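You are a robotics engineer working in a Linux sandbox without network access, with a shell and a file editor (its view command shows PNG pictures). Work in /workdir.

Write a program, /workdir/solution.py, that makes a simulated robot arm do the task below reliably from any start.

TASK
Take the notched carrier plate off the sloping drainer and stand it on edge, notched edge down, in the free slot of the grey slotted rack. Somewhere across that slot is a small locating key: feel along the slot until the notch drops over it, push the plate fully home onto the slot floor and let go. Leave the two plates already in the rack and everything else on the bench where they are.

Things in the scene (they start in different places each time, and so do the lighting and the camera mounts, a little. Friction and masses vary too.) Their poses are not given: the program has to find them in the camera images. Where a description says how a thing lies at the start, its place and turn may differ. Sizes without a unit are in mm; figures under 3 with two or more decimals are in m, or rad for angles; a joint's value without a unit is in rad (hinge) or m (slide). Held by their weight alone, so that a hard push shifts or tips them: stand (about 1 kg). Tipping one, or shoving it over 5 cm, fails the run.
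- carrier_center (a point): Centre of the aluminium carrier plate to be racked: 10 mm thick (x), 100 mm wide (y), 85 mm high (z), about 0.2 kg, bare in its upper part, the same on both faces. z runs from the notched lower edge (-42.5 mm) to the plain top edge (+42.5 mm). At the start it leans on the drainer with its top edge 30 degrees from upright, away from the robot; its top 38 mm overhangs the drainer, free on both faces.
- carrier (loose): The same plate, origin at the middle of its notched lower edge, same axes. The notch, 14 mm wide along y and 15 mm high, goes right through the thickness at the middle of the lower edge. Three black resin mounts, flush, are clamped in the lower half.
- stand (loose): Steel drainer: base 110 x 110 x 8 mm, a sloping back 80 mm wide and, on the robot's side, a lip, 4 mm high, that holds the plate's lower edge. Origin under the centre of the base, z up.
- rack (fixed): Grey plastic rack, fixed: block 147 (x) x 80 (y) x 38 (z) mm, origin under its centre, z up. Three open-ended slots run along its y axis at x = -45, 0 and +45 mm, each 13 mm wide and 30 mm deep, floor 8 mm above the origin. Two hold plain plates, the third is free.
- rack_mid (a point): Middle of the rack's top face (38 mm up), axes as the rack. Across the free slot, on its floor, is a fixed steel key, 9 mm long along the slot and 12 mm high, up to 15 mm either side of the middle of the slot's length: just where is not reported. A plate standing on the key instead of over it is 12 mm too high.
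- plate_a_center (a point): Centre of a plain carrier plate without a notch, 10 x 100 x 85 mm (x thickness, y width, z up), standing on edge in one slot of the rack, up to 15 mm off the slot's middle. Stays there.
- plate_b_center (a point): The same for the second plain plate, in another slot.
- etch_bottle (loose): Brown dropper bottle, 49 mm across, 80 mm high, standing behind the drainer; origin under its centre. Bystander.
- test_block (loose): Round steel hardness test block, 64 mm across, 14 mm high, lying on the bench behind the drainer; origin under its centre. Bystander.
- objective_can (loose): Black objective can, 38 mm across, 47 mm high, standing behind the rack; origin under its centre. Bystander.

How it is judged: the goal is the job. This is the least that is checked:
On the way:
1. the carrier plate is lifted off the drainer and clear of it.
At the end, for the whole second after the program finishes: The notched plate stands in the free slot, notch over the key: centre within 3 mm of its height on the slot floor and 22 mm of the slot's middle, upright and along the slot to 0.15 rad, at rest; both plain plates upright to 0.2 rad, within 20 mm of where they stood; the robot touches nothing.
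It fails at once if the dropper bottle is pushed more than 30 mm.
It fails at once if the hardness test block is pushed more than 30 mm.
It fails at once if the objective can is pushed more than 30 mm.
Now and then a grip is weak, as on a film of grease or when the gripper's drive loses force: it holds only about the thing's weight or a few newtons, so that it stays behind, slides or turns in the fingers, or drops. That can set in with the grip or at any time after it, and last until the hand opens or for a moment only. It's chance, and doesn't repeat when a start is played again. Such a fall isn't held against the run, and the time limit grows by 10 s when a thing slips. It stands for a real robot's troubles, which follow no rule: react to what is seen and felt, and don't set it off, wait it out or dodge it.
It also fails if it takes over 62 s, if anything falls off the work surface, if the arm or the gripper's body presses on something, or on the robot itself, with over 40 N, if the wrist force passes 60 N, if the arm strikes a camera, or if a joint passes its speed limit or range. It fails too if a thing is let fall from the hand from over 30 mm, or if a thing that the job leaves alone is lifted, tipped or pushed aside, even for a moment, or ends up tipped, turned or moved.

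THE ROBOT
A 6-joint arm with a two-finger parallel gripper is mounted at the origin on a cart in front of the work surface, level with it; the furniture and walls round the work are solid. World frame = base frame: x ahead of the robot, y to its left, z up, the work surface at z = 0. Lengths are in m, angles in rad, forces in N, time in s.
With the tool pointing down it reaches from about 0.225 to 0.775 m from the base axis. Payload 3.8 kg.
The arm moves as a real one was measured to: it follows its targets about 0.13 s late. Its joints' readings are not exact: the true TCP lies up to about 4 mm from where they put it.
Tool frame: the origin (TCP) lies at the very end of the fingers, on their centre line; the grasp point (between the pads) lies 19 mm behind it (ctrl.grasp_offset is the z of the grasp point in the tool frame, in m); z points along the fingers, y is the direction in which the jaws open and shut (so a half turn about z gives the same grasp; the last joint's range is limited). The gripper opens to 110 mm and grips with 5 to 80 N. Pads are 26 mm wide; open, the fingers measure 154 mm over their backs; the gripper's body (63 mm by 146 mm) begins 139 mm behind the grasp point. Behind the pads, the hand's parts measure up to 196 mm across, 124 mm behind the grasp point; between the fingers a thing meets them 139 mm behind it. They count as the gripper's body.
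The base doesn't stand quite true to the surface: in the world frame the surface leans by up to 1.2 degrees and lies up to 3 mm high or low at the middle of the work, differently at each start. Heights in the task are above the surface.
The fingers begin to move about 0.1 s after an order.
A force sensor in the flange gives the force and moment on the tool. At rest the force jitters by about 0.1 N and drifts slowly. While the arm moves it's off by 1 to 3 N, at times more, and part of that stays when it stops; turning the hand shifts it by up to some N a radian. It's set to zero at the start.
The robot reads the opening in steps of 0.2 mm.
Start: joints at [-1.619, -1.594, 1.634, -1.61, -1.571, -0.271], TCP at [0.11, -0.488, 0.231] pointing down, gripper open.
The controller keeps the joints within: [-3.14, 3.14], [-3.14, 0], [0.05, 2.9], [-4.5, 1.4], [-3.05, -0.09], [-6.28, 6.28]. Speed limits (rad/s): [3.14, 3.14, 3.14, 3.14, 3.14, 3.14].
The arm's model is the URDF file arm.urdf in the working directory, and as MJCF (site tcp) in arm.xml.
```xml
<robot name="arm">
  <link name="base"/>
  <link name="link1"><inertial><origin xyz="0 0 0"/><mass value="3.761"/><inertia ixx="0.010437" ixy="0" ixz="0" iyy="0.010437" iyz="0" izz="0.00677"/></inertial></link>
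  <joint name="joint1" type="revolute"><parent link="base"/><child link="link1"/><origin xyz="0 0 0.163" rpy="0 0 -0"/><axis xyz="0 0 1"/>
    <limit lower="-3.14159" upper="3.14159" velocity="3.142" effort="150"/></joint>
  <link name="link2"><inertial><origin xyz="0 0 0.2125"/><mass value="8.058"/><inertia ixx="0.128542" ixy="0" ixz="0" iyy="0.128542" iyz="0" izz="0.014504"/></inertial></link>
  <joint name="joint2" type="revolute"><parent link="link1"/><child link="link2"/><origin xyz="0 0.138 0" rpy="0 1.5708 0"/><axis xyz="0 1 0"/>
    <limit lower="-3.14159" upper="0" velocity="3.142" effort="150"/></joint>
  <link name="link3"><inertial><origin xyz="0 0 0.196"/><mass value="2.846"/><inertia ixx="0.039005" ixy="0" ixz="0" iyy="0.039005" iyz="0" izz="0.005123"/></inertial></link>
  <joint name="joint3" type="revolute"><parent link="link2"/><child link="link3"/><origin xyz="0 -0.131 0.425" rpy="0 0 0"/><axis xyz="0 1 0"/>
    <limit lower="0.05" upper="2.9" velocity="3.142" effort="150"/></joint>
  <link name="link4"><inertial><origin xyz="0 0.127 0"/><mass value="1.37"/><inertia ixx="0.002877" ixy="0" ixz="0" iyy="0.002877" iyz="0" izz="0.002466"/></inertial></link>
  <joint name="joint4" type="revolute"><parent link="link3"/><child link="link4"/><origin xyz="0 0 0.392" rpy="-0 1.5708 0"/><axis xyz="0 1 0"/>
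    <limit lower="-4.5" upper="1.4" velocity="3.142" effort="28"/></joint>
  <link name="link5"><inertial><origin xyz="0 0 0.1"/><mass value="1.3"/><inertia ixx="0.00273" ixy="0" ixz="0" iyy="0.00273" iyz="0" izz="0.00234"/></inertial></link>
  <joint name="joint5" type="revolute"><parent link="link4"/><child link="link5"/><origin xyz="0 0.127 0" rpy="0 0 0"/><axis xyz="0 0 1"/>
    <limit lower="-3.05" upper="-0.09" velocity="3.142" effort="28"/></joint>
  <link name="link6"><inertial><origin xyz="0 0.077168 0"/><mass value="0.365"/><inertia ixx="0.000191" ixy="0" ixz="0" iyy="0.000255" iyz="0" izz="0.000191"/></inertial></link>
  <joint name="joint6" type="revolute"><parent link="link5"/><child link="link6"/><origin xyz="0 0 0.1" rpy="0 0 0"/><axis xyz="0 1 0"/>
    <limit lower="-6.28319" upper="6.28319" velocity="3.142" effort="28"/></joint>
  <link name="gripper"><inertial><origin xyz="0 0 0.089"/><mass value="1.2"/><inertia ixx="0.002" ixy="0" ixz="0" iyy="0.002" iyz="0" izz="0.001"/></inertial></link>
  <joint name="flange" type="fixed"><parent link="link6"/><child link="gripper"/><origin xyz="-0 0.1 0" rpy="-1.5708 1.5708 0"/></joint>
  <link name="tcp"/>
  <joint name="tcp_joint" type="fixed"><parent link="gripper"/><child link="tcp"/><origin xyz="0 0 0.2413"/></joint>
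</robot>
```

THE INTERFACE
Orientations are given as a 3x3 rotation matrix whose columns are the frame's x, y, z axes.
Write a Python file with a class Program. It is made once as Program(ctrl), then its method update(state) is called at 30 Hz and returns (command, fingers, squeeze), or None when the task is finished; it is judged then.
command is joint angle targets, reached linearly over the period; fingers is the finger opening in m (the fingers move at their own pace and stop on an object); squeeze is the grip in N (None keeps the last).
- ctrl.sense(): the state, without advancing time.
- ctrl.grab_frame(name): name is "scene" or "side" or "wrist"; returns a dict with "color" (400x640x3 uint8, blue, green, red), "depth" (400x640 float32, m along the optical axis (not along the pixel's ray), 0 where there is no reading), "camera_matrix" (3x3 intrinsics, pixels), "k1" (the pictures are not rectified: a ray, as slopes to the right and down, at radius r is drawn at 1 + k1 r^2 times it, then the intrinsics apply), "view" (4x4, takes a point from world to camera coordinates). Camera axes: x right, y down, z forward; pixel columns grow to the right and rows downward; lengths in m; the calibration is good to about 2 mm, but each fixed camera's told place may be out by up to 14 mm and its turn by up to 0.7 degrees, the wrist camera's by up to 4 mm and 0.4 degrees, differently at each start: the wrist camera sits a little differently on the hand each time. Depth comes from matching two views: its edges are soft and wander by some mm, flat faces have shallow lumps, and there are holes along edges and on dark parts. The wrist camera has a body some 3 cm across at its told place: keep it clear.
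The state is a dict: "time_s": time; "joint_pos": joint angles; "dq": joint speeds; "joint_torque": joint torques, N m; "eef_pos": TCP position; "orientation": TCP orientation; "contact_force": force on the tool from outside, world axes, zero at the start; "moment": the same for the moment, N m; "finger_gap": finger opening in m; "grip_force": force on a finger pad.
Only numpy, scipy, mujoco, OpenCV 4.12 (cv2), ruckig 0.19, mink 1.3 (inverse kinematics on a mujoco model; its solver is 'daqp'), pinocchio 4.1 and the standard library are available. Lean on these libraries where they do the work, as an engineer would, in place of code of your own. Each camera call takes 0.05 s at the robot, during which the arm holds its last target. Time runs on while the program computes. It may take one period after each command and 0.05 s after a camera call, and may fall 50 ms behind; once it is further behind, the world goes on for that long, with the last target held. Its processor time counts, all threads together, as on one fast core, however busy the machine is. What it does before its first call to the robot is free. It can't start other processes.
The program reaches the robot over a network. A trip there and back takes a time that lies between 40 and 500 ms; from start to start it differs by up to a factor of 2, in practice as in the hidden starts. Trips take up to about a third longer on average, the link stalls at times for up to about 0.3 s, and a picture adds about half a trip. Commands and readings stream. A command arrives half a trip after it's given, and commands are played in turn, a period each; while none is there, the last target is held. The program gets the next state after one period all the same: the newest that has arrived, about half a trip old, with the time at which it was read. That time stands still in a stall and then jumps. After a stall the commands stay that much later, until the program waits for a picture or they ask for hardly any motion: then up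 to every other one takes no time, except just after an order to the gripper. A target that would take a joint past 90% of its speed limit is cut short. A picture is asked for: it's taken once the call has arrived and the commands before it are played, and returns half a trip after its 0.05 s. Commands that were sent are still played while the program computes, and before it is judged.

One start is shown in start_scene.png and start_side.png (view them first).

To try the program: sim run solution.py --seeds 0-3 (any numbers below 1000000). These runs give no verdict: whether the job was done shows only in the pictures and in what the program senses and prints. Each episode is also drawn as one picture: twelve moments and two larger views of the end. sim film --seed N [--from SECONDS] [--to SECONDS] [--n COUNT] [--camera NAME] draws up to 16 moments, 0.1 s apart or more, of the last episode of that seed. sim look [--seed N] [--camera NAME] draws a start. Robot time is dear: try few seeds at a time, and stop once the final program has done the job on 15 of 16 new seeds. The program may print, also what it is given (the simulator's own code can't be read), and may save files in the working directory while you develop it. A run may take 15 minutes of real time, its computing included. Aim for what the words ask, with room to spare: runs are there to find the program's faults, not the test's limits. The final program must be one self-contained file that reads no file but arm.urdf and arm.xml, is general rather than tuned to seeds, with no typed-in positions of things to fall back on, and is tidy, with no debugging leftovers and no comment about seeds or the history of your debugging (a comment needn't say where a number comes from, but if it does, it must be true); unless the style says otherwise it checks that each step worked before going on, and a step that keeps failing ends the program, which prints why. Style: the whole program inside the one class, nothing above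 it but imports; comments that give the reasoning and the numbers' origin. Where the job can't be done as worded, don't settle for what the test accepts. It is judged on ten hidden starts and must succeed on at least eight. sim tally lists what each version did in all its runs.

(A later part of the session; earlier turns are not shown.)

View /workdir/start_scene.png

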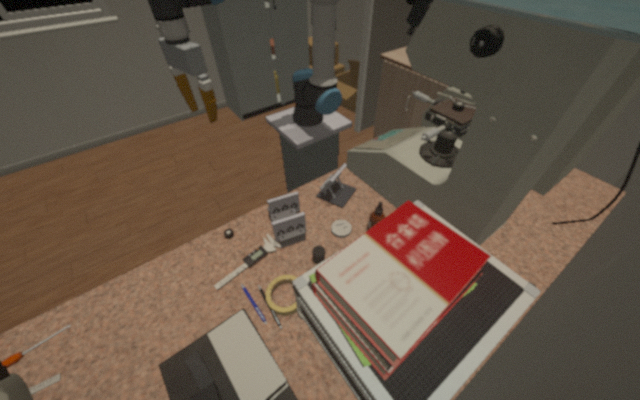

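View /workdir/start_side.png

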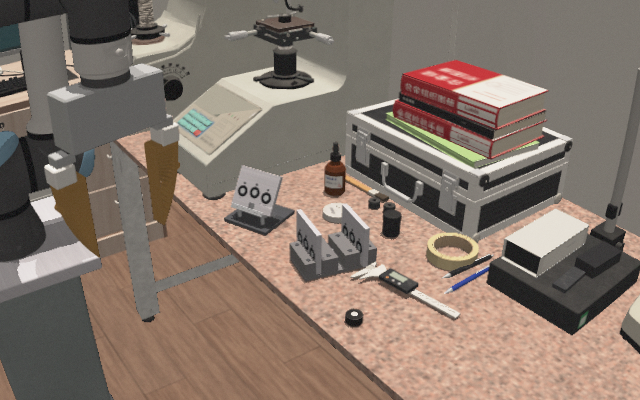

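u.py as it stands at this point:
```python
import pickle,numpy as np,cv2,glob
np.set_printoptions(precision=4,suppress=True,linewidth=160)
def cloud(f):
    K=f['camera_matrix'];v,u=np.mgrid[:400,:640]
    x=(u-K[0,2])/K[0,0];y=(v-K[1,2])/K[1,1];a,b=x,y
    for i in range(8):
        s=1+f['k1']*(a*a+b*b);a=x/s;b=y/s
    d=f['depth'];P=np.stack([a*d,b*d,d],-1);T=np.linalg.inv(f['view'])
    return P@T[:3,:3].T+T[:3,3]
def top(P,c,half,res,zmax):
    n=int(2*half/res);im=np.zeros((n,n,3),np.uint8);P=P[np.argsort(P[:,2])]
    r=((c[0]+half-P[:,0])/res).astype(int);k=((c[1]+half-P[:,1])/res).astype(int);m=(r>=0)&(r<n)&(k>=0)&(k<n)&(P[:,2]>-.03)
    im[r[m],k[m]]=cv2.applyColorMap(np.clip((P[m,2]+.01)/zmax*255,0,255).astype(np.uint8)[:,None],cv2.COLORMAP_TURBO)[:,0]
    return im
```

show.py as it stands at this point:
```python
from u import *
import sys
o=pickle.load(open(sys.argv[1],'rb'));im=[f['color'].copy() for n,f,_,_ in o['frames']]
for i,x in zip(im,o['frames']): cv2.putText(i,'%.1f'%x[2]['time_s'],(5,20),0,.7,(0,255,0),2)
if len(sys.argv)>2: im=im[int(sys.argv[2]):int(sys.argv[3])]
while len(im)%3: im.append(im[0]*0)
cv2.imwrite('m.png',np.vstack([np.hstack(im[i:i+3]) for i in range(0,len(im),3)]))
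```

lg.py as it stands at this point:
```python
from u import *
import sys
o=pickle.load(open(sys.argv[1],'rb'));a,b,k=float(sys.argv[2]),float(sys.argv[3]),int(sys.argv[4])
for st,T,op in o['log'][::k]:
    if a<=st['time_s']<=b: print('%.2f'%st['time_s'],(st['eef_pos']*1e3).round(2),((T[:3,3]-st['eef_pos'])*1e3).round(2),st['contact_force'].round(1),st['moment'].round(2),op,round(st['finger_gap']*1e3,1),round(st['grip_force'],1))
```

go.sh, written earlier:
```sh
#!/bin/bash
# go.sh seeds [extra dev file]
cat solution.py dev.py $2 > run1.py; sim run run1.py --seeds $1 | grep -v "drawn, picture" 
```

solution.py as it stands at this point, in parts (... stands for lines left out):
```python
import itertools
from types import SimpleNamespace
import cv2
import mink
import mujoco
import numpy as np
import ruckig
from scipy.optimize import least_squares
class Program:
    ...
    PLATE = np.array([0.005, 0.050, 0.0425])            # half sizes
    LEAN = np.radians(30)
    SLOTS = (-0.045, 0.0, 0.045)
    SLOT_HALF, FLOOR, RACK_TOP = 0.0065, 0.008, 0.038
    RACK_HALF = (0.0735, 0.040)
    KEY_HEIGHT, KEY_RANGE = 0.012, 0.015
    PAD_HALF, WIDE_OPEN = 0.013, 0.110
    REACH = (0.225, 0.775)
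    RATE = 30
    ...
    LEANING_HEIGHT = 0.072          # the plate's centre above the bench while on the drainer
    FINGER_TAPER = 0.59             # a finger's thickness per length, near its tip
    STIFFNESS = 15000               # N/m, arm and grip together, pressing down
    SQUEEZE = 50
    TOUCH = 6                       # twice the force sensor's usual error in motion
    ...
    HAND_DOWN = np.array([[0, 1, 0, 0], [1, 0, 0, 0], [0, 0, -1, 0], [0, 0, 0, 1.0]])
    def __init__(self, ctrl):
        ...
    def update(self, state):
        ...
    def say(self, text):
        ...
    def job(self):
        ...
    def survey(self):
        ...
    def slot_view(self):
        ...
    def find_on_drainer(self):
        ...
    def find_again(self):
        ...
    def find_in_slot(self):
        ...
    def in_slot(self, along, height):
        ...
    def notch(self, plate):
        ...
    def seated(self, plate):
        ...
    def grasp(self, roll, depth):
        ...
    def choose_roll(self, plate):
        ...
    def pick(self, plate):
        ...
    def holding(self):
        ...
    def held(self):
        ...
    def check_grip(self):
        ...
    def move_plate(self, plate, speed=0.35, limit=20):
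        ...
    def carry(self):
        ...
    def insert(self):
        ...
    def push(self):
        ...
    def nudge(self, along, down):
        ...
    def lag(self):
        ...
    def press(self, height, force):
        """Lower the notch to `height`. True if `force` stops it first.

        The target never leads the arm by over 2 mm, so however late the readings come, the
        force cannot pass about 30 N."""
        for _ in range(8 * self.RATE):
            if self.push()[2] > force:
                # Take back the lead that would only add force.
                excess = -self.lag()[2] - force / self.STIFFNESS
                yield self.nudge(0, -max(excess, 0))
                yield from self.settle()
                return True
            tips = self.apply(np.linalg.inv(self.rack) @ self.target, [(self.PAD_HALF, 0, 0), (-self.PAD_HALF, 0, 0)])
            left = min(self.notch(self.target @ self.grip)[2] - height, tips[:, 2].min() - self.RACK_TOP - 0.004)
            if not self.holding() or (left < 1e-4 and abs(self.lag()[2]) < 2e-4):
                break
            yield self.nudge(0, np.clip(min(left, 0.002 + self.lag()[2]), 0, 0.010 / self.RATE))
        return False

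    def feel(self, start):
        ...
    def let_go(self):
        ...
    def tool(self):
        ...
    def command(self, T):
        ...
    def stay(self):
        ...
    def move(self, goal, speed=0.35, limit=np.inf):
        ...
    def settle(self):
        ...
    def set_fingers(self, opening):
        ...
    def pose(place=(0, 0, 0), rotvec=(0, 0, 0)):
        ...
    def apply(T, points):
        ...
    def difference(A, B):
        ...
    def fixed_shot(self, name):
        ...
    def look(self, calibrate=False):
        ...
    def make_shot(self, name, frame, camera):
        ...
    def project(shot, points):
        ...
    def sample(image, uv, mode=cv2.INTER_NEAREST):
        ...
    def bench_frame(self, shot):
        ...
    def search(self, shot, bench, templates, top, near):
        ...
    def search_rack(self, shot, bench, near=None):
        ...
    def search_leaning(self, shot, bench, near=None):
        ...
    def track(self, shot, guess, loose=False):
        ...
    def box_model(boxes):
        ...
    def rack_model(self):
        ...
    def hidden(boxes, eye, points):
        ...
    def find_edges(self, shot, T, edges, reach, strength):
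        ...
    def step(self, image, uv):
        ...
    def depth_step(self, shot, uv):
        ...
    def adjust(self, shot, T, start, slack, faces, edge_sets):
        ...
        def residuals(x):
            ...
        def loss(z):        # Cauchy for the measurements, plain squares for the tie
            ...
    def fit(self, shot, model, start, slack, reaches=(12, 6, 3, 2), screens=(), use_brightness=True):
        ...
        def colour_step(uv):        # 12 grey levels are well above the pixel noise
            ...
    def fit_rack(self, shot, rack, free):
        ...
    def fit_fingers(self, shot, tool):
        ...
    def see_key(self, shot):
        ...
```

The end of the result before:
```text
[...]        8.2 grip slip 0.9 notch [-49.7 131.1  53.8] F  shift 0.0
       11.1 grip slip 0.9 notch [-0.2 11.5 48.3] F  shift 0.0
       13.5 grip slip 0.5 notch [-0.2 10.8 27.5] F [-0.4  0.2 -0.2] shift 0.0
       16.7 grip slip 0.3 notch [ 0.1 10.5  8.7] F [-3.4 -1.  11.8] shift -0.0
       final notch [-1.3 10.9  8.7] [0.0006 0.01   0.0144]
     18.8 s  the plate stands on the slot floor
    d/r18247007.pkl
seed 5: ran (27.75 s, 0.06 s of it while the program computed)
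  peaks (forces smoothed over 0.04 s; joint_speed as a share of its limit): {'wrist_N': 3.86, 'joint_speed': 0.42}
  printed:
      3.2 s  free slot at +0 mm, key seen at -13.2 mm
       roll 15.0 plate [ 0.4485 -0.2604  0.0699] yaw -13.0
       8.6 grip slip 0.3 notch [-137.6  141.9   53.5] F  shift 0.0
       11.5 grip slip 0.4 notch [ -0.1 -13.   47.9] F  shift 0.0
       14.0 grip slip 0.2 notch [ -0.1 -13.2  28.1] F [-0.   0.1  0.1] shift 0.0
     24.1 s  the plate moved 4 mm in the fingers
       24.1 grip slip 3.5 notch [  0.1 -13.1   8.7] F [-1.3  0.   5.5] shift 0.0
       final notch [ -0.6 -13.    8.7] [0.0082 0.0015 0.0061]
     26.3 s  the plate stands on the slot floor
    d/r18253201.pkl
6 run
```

```bash
cd /workdir; python - <<'E'
s=open('solution.py').read()
s=s.replace('''            if not self.holding() or (left < 1e-4 and abs(self.lag()[2]) < 2e-4):
                break
''','''            # Under a load the arm stops short of its target by load / stiffness.
            if not self.holding() or (left < 1e-4 and -self.lag()[2] < 2e-4 + self.push()[2] / self.STIFFNESS):
                break
''')
open('solution.py','w').write(s)
E
./go.sh 6-17
```

```text
seed 6: ran (22.57 s, 0.12 s of it while the program computed)
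  peaks (forces smoothed over 0.04 s; joint_speed as a share of its limit): {'wrist_N': 19.56, 'joint_speed': 0.43}
  printed:
      3.4 s  free slot at +0 mm, key seen at +5.8 mm
       roll 15.0 plate [ 0.4585 -0.25    0.0742] yaw -21.0
       8.8 grip slip 0.5 notch [-75.3 156.2  53.7] F  shift 0.0
       11.8 grip slip 0.4 notch [-0.1  5.9 47.6] F  shift 0.0
       14.3 grip slip 0.3 notch [-0.1  5.9 28.2] F [-0.1  0.7 -0.3] shift 0.0
       18.7 grip slip 0.4 notch [0.1 5.7 8.8] F [-2.7 -0.  11.6] shift 0.0
       final notch [-1.8  5.7  8.6] [-0.0054  0.0215  0.0146]
     21.0 s  the plate stands on the slot floor
    d/r18294604.pkl
seed 7: ran (21.71 s, 0.07 s of it while the program computed)
  peaks (forces smoothed over 0.04 s; joint_speed as a share of its limit): {'wrist_N': 20.46, 'joint_speed': 0.38}
  printed:
      3.2 s  free slot at +0 mm, key seen at +9.0 mm
       roll 15.0 plate [ 0.48   -0.2207  0.0723] yaw 20.0
       8.7 grip slip 0.9 notch [-56.4 149.2  53.3] F  shift 0.0
       11.9 grip slip 0.2 notch [-0.1  9.1 47.8] F  shift 0.0
       14.5 grip slip 0.1 notch [-0.1  9.1 28. ] F [ 0.  -0.7 -0.2] shift 0.0
       18.0 grip slip 0.3 notch [0.2 9.  8.5] F [-2.7  0.5 12. ] shift 0.0
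       final notch [-1.8  9.   8.6] [-0.0058  0.0135  0.0133]
     20.2 s  the plate stands on the slot floor
    d/r18295727.pkl
seed 8: ran (20.8 s, 0.07 s of it while the program computed)
  peaks (forces smoothed over 0.04 s; joint_speed as a share of its limit): {'wrist_N': 15.82, 'joint_speed': 0.64}
  printed:
      3.4 s  free slot at +45 mm, key seen at -6.2 mm
       roll 15.0 plate [ 0.5737 -0.2573  0.069 ] yaw 8.0
       8.6 grip slip 0.4 notch [-31.1 157.6  53.8] F  shift 0.0
       11.5 grip slip 0.2 notch [-0.1 -6.3 48.1] F  shift 0.0
       13.9 grip slip 0.4 notch [-0.1 -6.1 27.6] F [ 0.4  0.5 -0.1] shift 0.0
       17.1 grip slip 0.1 notch [ 0.2 -6.1  8.6] F [-1.1  2.9  9.8] shift 0.0
       final notch [-1.5 -5.6  8.4] [0.0031 0.012  0.0121]
     19.3 s  the plate stands on the slot floor
    d/r18294614.pkl
seed 9: ran (21.12 s, 0.07 s of it while the program computed)
  peaks (forces smoothed over 0.04 s; joint_speed as a share of its limit): {'wrist_N': 16.96, 'joint_speed': 0.4}
  printed:
      3.2 s  free slot at +0 mm, key seen at -14.0 mm
       roll 15.0 plate [ 0.4487 -0.2451  0.0711] yaw 6.0
       8.4 grip slip 0.9 notch [-82.2 172.9  53. ] F  shift 0.0
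       11.4 grip slip 1.1 notch [ -0.1 -13.   48.3] F  shift 0.0
       14.1 grip slip 0.1 notch [ -0.1 -13.9  28. ] F [-0.2  0.1 -0. ] shift 0.0
       17.4 grip slip 0.6 notch [  0.1 -13.8   8.2] F [-1.7  0.1 10.5] shift 0.0
       final notch [ -0.7 -14.2   8.3] [0.0036 0.0057 0.0075]
     19.6 s  the plate stands on the slot floor
    d/r18294232.pkl
seed 10: ran (21.28 s, 0.05 s of it while the program computed)
  peaks (forces smoothed over 0.04 s; joint_speed as a share of its limit): {'wrist_N': 17.19, 'joint_speed': 0.71}
  printed:
      3.2 s  free slot at +45 mm, key seen at -4.7 mm
       roll 15.0 plate [ 0.5807 -0.2721  0.0719] yaw 11.0
       9.1 grip slip 0.8 notch [-29.6 146.8  54.2] F  shift 0.0
       12.1 grip slip 0.9 notch [-0.2 -5.  47.3] F  shift 0.0
       14.6 grip slip 0.3 notch [-0.1 -4.4 27.8] F [-0.3  0.3 -0. ] shift 0.0
       17.8 grip slip 0.4 notch [ 0.2 -4.7  8.4] F [-3.1  1.8 11.2] shift 0.0
       final notch [-0.9 -4.5  8.6] [0.0015 0.0109 0.0041]
     19.8 s  the plate stands on the slot floor
    d/r18313366.pkl
seed 11: ran (21.47 s, 0.06 s of it while the program computed)
  peaks (forces smoothed over 0.04 s; joint_speed as a share of its limit): {'wrist_N': 17.32, 'joint_speed': 0.48}
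  printed:
      3.3 s  free slot at +45 mm, key seen at +0.8 mm
       roll 15.0 plate [ 0.5224 -0.2441  0.0673] yaw -2.0
       8.8 grip slip 0.3 notch [-110.8  159.9   52.4] F  shift 0.0
       11.8 grip slip 0.3 notch [-0.1  1.  47.7] F  shift 0.0
       14.5 grip slip 0.2 notch [-0.1  0.9 27.9] F [-0.4 -0.4  0.2] shift 0.0
       17.8 grip slip 0.3 notch [0.2 0.5 7.8] F [-2.3 -1.1 10.3] shift 0.0
       final notch [-1.9  1.1  8.1] [0.0112 0.0106 0.0143]
     20.0 s  the plate stands on the slot floor
    d/r18311081.pkl
seed 12: ran (21.28 s, 0.07 s of it while the program computed)
  peaks (forces smoothed over 0.04 s; joint_speed as a share of its limit): {'wrist_N': 17.76, 'joint_speed': 0.39}
  printed:
      3.2 s  free slot at +0 mm, key seen at +12.0 mm
       roll 15.0 plate [ 0.4638 -0.2186  0.0696] yaw 11.0
       8.5 grip slip 0.9 notch [-77.6 167.6  53.4] F  shift 0.0
     11.5 s  the plate moved 5 mm in the fingers
       11.5 grip slip 5.3 notch [-0.2 12.6 42.9] F  shift 0.0
       14.3 grip slip 0.3 notch [-0.2 12.  28. ] F [-0.4  0.2  0.2] shift 0.0
       17.6 grip slip 0.4 notch [ 0.5 12.   8. ] F [-1.2 -0.2 11.4] shift 0.0
       final notch [-1.6 11.5  8.3] [-0.0051  0.0209  0.0085]
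     19.8 s  the plate stands on the slot floor
    d/r18312771.pkl
seed 13: ran (21.79 s, 0.07 s of it while the program computed)
  peaks (forces smoothed over 0.04 s; joint_speed as a share of its limit): {'wrist_N': 18.73, 'joint_speed': 0.43}
  printed:
      3.1 s  free slot at +45 mm, key seen at +10.8 mm
       roll 30.0 plate [ 0.4845 -0.2009  0.072 ] yaw 33.0
       8.7 grip slip 0.4 notch [-65.9 138.   53.7] F  shift 0.0
       11.9 grip slip 0.4 notch [-0.1 11.1 48.1] F  shift 0.0
       14.6 grip slip 0.4 notch [-0.1 10.9 27.8] F [ 0.6  0.4 -0.9] shift 0.0
       17.7 grip slip 0.3 notch [ 0.2 10.7  8.3] F [-2.2 -1.  12.6] shift 0.0
       final notch [-1.1 10.5  7.9] [0.0029 0.0025 0.0065]
     20.4 s  the plate stands on the slot floor
    d/r18316007.pkl
seed 14: ran (28.74 s, 0.05 s of it while the program computed)
  peaks (forces smoothed over 0.04 s; joint_speed as a share of its limit): {'wrist_N': 18.43, 'joint_speed': 0.9}
  printed:
      3.0 s  free slot at -45 mm, key seen at +1.8 mm
       roll 15.0 plate [ 0.5716 -0.2653  0.0699] yaw 21.0
      8.1 s  the plate moved 20 mm in the fingers
       8.1 grip slip 19.8 notch [ 98.7 142.9  36.6] F  shift 0.0
      9.4 s  the plate is no longer in the fingers
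       final notch [ 99.  142.7  35.7] [-0.0481  0.5767  0.1615]
       roll 15.0 plate [ 0.5716 -0.2654  0.07  ] yaw 21.0
       16.3 grip slip 0.5 notch [107.8 144.1  55.1] F  shift 0.0
       19.2 grip slip 0.4 notch [-0.1  1.8 47.5] F  shift 0.0
       22.2 grip slip 0.3 notch [-0.1  1.7 27.6] F [-0.  -0.1 -0.2] shift 0.0
       25.3 grip slip 0.4 notch [0.2 2.  8.8] F [-0.8  4.6 13.2] shift 0.0
       final notch [-0.8  1.6  8.7] [-0.0066  0.008   0.0025]
     27.3 s  the plate stands on the slot floor
    d/r18339115.pkl
seed 15: ran (20.67 s, 0.12 s of it while the program computed)
  peaks (forces smoothed over 0.04 s; joint_speed as a share of its limit): {'wrist_N': 16.59, 'joint_speed': 0.39}
  printed:
      3.2 s  free slot at +45 mm, key seen at +10.3 mm
       roll 15.0 plate [ 0.4557 -0.2265  0.069 ] yaw 11.0
       8.7 grip slip 0.8 notch [-154.   139.4   52.6] F  shift 0.0
       11.8 grip slip 0.3 notch [-0.1 10.4 48.1] F  shift 0.0
       14.1 grip slip 0.1 notch [-0.1 10.4 28. ] F [-0.5 -0.3 -0.2] shift 0.0
       17.1 grip slip 0.5 notch [0.1 9.6 8.4] F [-2.6 -1.7 10.6] shift 0.0
       final notch [-1.2 10.6  8.7] [-0.0021  0.013   0.001 ]
     19.2 s  the plate stands on the slot floor
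    d/r18330459.pkl
seed 16: ran (20.74 s, 0.07 s of it while the program computed)
  peaks (forces smoothed over 0.04 s; joint_speed as a share of its limit): {'wrist_N': 18.07, 'joint_speed': 0.61}
  printed:
      2.9 s  free slot at +0 mm, key seen at -13.2 mm
       roll 15.0 plate [ 0.5888 -0.2027  0.0725] yaw 7.0
       8.3 grip slip 0.5 notch [ 69.9 221.1  53.1] F  shift 0.0
       11.5 grip slip 0.3 notch [ -0.1 -13.3  48.1] F  shift 0.0
       14.0 grip slip 0.6 notch [ -0.1 -12.9  27.7] F [ 0.3 -0.5 -0. ] shift 0.0
       17.1 grip slip 0.6 notch [  0.1 -13.3   8.3] F [-2.2 -1.4 12.2] shift 0.0
       final notch [ -0.6 -13.9   8.5] [-0.0025  0.0032  0.0066]
     19.3 s  the plate stands on the slot floor
    d/r18332104.pkl
seed 17: ran (22.04 s, 0.07 s of it while the program computed)
  peaks (forces smoothed over 0.04 s; joint_speed as a share of its limit): {'wrist_N': 16.59, 'joint_speed': 0.41}
  printed:
      3.3 s  free slot at +45 mm, key seen at +3.3 mm
       roll 15.0 plate [ 0.4516 -0.2287  0.0715] yaw 4.0
       9.1 grip slip 0.5 notch [-178.3  185.6   52.9] F  shift 0.0
       12.3 grip slip 0.2 notch [-0.1  3.1 47.8] F  shift 0.0
       14.7 grip slip 0.2 notch [-0.1  3.5 27.7] F [-0.2  0.6  0.2] shift 0.0
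       18.3 grip slip 0.7 notch [0.1 3.3 8.9] F [-2.6  0.3 10.6] shift 0.0
       final notch [-1.5  3.2  8.6] [0.004  0.0067 0.0103]
     20.5 s  the plate stands on the slot floor
    d/r18334083.pkl
12 run
```

```bash
cd /workdir; python - <<'E'
from u import *
for fn in ('d/r18339115.pkl','d/r18313366.pkl','d/r18332104.pkl','d/r18232237.pkl'):
    o=pickle.load(open(fn,'rb'));L=o['log'];q=np.array([l[0]['joint_pos'] for l in L]);dq=np.array([l[0]['dq'] for l in L]);t=np.array([l[0]['time_s'] for l in L])
    i=abs(dq).max(1).argmax();print(fn,'min q',q.min(0),'max',q.max(0),'t',t[i],dq[i],q[i],t[q[:,2].argmin()])
E
python show.py d/r18339115.pkl 3 12; python lg.py d/r18339115.pkl 6.8 10 3
```

View /workdir/m.png

```bash
cd /workdir; sim film --seed 13 --from 5 --to 11 --n 6 --camera side
```

```text
d/r18339115.pkl min q [-1.6193 -1.5971  0.0499 -1.8449 -1.8226 -0.2713] max [-0.4773 -0.5047  1.7035 -0.5953 -1.4732  0.8637] t 11.6 [-0.4571 -1.5516  2.8106 -2.456   0.45   -0.735 ] [-0.5863 -0.9631  0.8814 -1.2275 -1.7064  0.663 ] 11.0
d/r18313366.pkl min q [-1.6193 -1.595   0.05   -1.7216 -1.7124 -0.2713] max [-0.5428 -0.3987  1.6622 -0.5997 -1.3774  1.0172] t 5.75 [ 0.181   1.3691 -2.2188  1.6838 -0.094   0.3893] [-0.5675 -0.7029  0.5912 -1.0006 -1.6868  0.8987] 6.7583
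d/r18332104.pkl min q [-1.6193 -1.5966  0.4256 -1.7878 -1.6518 -0.2713] max [-0.4752 -0.6055  1.6809 -0.7849 -1.4202  1.0642] t 5.175 [ 0.1823  1.3151 -1.9277  1.6142 -0.0613  0.3173] [-0.5067 -0.9073  0.9193 -1.2116 -1.6325  1.0058] 9.3833
d/r18232237.pkl min q [-1.6193 -1.5997  0.4602 -1.7543 -1.7399 -0.2713] max [-0.4397 -0.6257  1.68   -0.7756 -1.31    1.1133] t 5.8333 [ 0.2909  1.1739 -1.6801  1.5471 -0.1958  0.6331] [-0.4933 -0.9154  0.9365 -1.2155 -1.6888  0.6664] 10.075
6.82 [ 574.52 -258.78   81.19] [-0.36 -0.2  -0.77] [-0.8 -0.4 -0.4] [-0.15 -1.42  0.  ] 0.04 40.1 0.0
6.92 [ 574.23 -258.95   80.59] [-0.06 -0.04 -0.17] [-0.6 -0.1  0.2] [-0.18 -1.41 -0.  ] 0.04 40.1 0.0
7.02 [ 574.18 -258.98   80.46] [-0.01 -0.01 -0.04] [-1.  -0.1  0.4] [-0.15 -1.41 -0.01] 0 40.1 0.0
7.12 [ 574.17 -258.98   80.43] [-0.01  0.   -0.01] [-0.9 -0.2  0.2] [-0.15 -1.39 -0.  ] 0 40.1 0.0
7.22 [ 574.16 -258.99   80.42] [-0.    0.   -0.01] [-1.1 -0.2  0.2] [-0.17 -1.42  0.01] 0 20.2 0.0
7.32 [ 574.2  -258.97   80.41] [0.07 0.03 0.28] [-0.4  0.2  0.1] [-0.13 -1.52  0.  ] 0 7.9 50.0
7.42 [ 574.2  -258.96   80.41] [1.62 0.67 4.04] [-0.7  0.1 -0.5] [-0.18 -1.6   0.02] 0 7.9 50.0
7.52 [ 574.45 -258.73   81.  ] [ 4.41  1.69 10.83] [-0.8  0.  -2.1] [-0.14 -1.81 -0.02] 0 9.4 12.8
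7.62 [ 576.04 -258.09   84.84] [ 5.19  2.05 12.77] [-0.8  0.6 -2.3] [-0.11 -1.91 -0.06] 0 9.4 10.9
7.71 [ 578.55 -257.14   90.74] [3.16 1.3  8.04] [ 0.5  0.  -1.7] [-0.07 -1.86 -0.07] 0 9.1 10.9
7.82 [ 580.53 -256.38   95.44] [1.18 0.54 3.34] [-0.5  0.7 -1.3] [-0.1  -1.79 -0.04] 0 8.9 10.9
7.91 [ 581.41 -255.99   97.64] [0.3  0.15 1.14] [-0.4  0.4 -0.3] [-0.09 -1.74 -0.04] 0 8.6 10.9
8.02 [ 581.73 -255.84   98.49] [-0.02 -0.    0.29] [ 0.1  0.6 -1. ] [-0.13 -1.73 -0.03] 0 8.6 10.9
8.23 [ 581.79 -255.82   98.67] [-0.08 -0.02  0.4 ] [ 0.   0.3 -1.1] [-0.2  -1.76  0.01] 0 8.4 10.9
8.33 [ 581.77 -255.83   98.7 ] [-0.06 -0.02  4.71] [-0.1  0.1 -0.9] [-0.2  -1.78  0.  ] 0 8.4 10.9
8.43 [ 581.7  -255.76   99.67] [ 0.01 -0.09 16.73] [-0.2  0.5 -1.5] [-0.12 -1.82 -0.04] 0 8.4 10.9
8.53 [ 581.62 -255.68  105.22] [ 0.09 -0.16 29.94] [-0.3  0.1 -1.9] [-0.1  -1.84 -0.07] 0 7.7 10.8
8.62 [ 581.7  -255.72  116.85] [ 0.01 -0.12 36.86] [-1.   0.4 -1.5] [-0.09 -1.49 -0.06] 0 2.4 0.0
8.73 [ 581.86 -255.92  135.95] [-0.15  0.07 30.14] [0.1 0.3 0.1] [-0.15 -1.43 -0.  ] 0 0.5 0.0
8.82 [ 582.02 -256.02  151.81] [-0.31  0.18 18.15] [-0.7 -0.3  2.2] [-0.14 -1.28 -0.01] 0 0.5 0.0
8.93 [ 581.95 -255.99  163.07] [-0.25  0.15  7.1 ] [-0.7  0.3  0.4] [-0.15 -1.35 -0.01] 0 0.5 0.0
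9.03 [ 581.87 -255.96  168.28] [-0.16  0.11  1.9 ] [-0.5  0.4  0.6] [-0.16 -1.35  0.  ] 0 0.5 0.0
9.13 [ 581.78 -255.89  169.79] [-0.07  0.05  0.39] [-0.4  0.2  0.1] [-0.15 -1.38 -0.  ] 0 0.5 0.0
9.23 [ 581.73 -255.86  170.09] [-0.02  0.02  0.09] [-0.6 -0.1  0. ] [-0.17 -1.41 -0.01] 0 0.5 0.0
9.57 [ 581.71 -255.85  170.18] [ 0.01 -0.01 -0.02] [-0.7  0.1  0.1] [-0.17 -1.42  0.  ] 0.02 0.5 0.0
9.67 [ 581.72 -255.86  170.18] [ 0.01 -0.   -0.01] [-0.6  0.2  0.2] [-0.15 -1.4   0.01] 0.02 0.5 0.0
9.77 [ 581.72 -255.86  170.17] [ 0. -0. -0.] [-0.7  0.1  0.2] [-0.15 -1.42 -0.01] 0.02 11.0 0.0
9.87 [ 581.73 -255.86  170.16] [ 0.02 -0.    0.03] [-0.6  0.2  0.1] [-0.14 -1.42  0.  ] 0.02 19.0 0.0
9.97 [ 581.72 -255.86  170.16] [ 1.28 -0.14  1.99] [-0.7  0.1  0.1] [-0.16 -1.42  0.  ] 0.02 19.9 0.0
```

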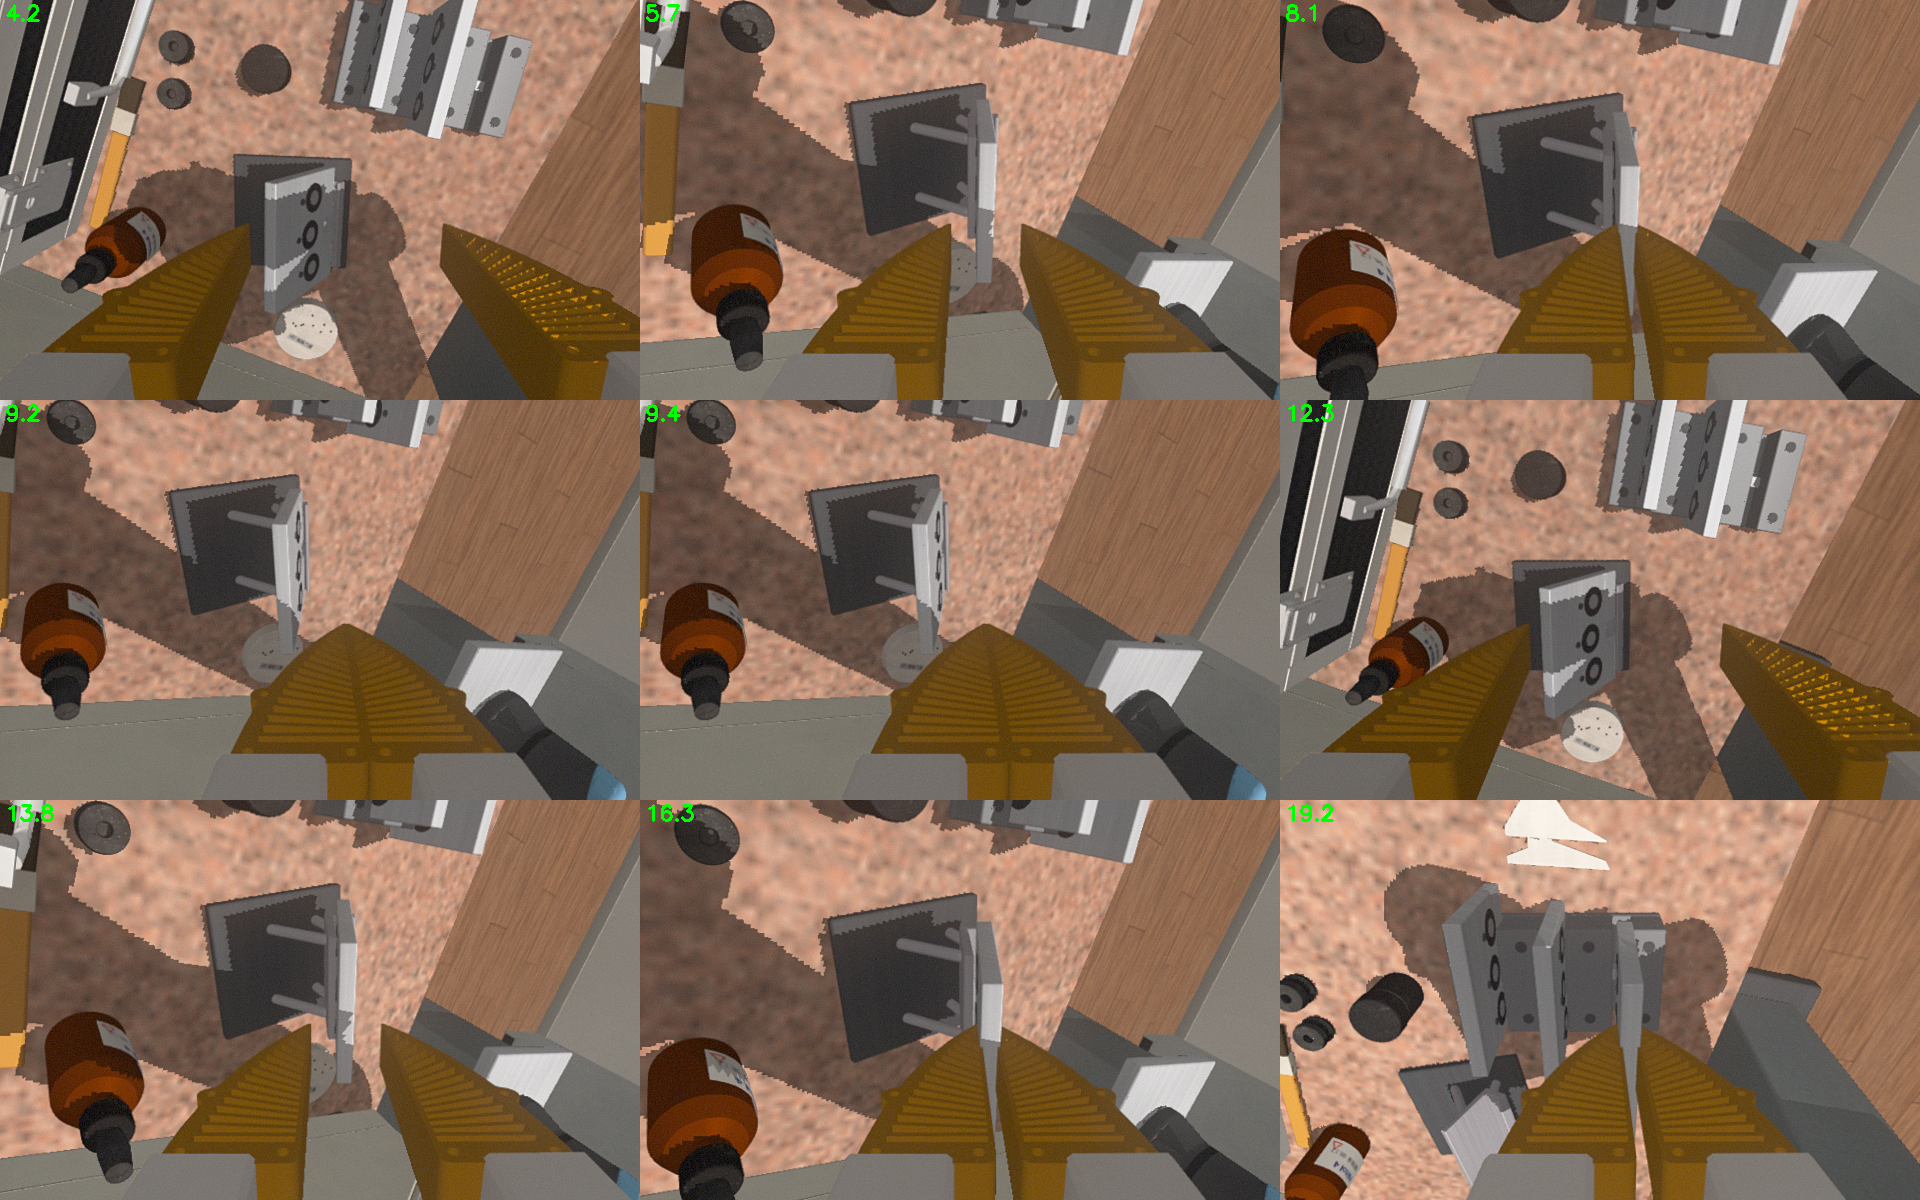

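```text
picture: /workdir/pics/part_0_13.png
```

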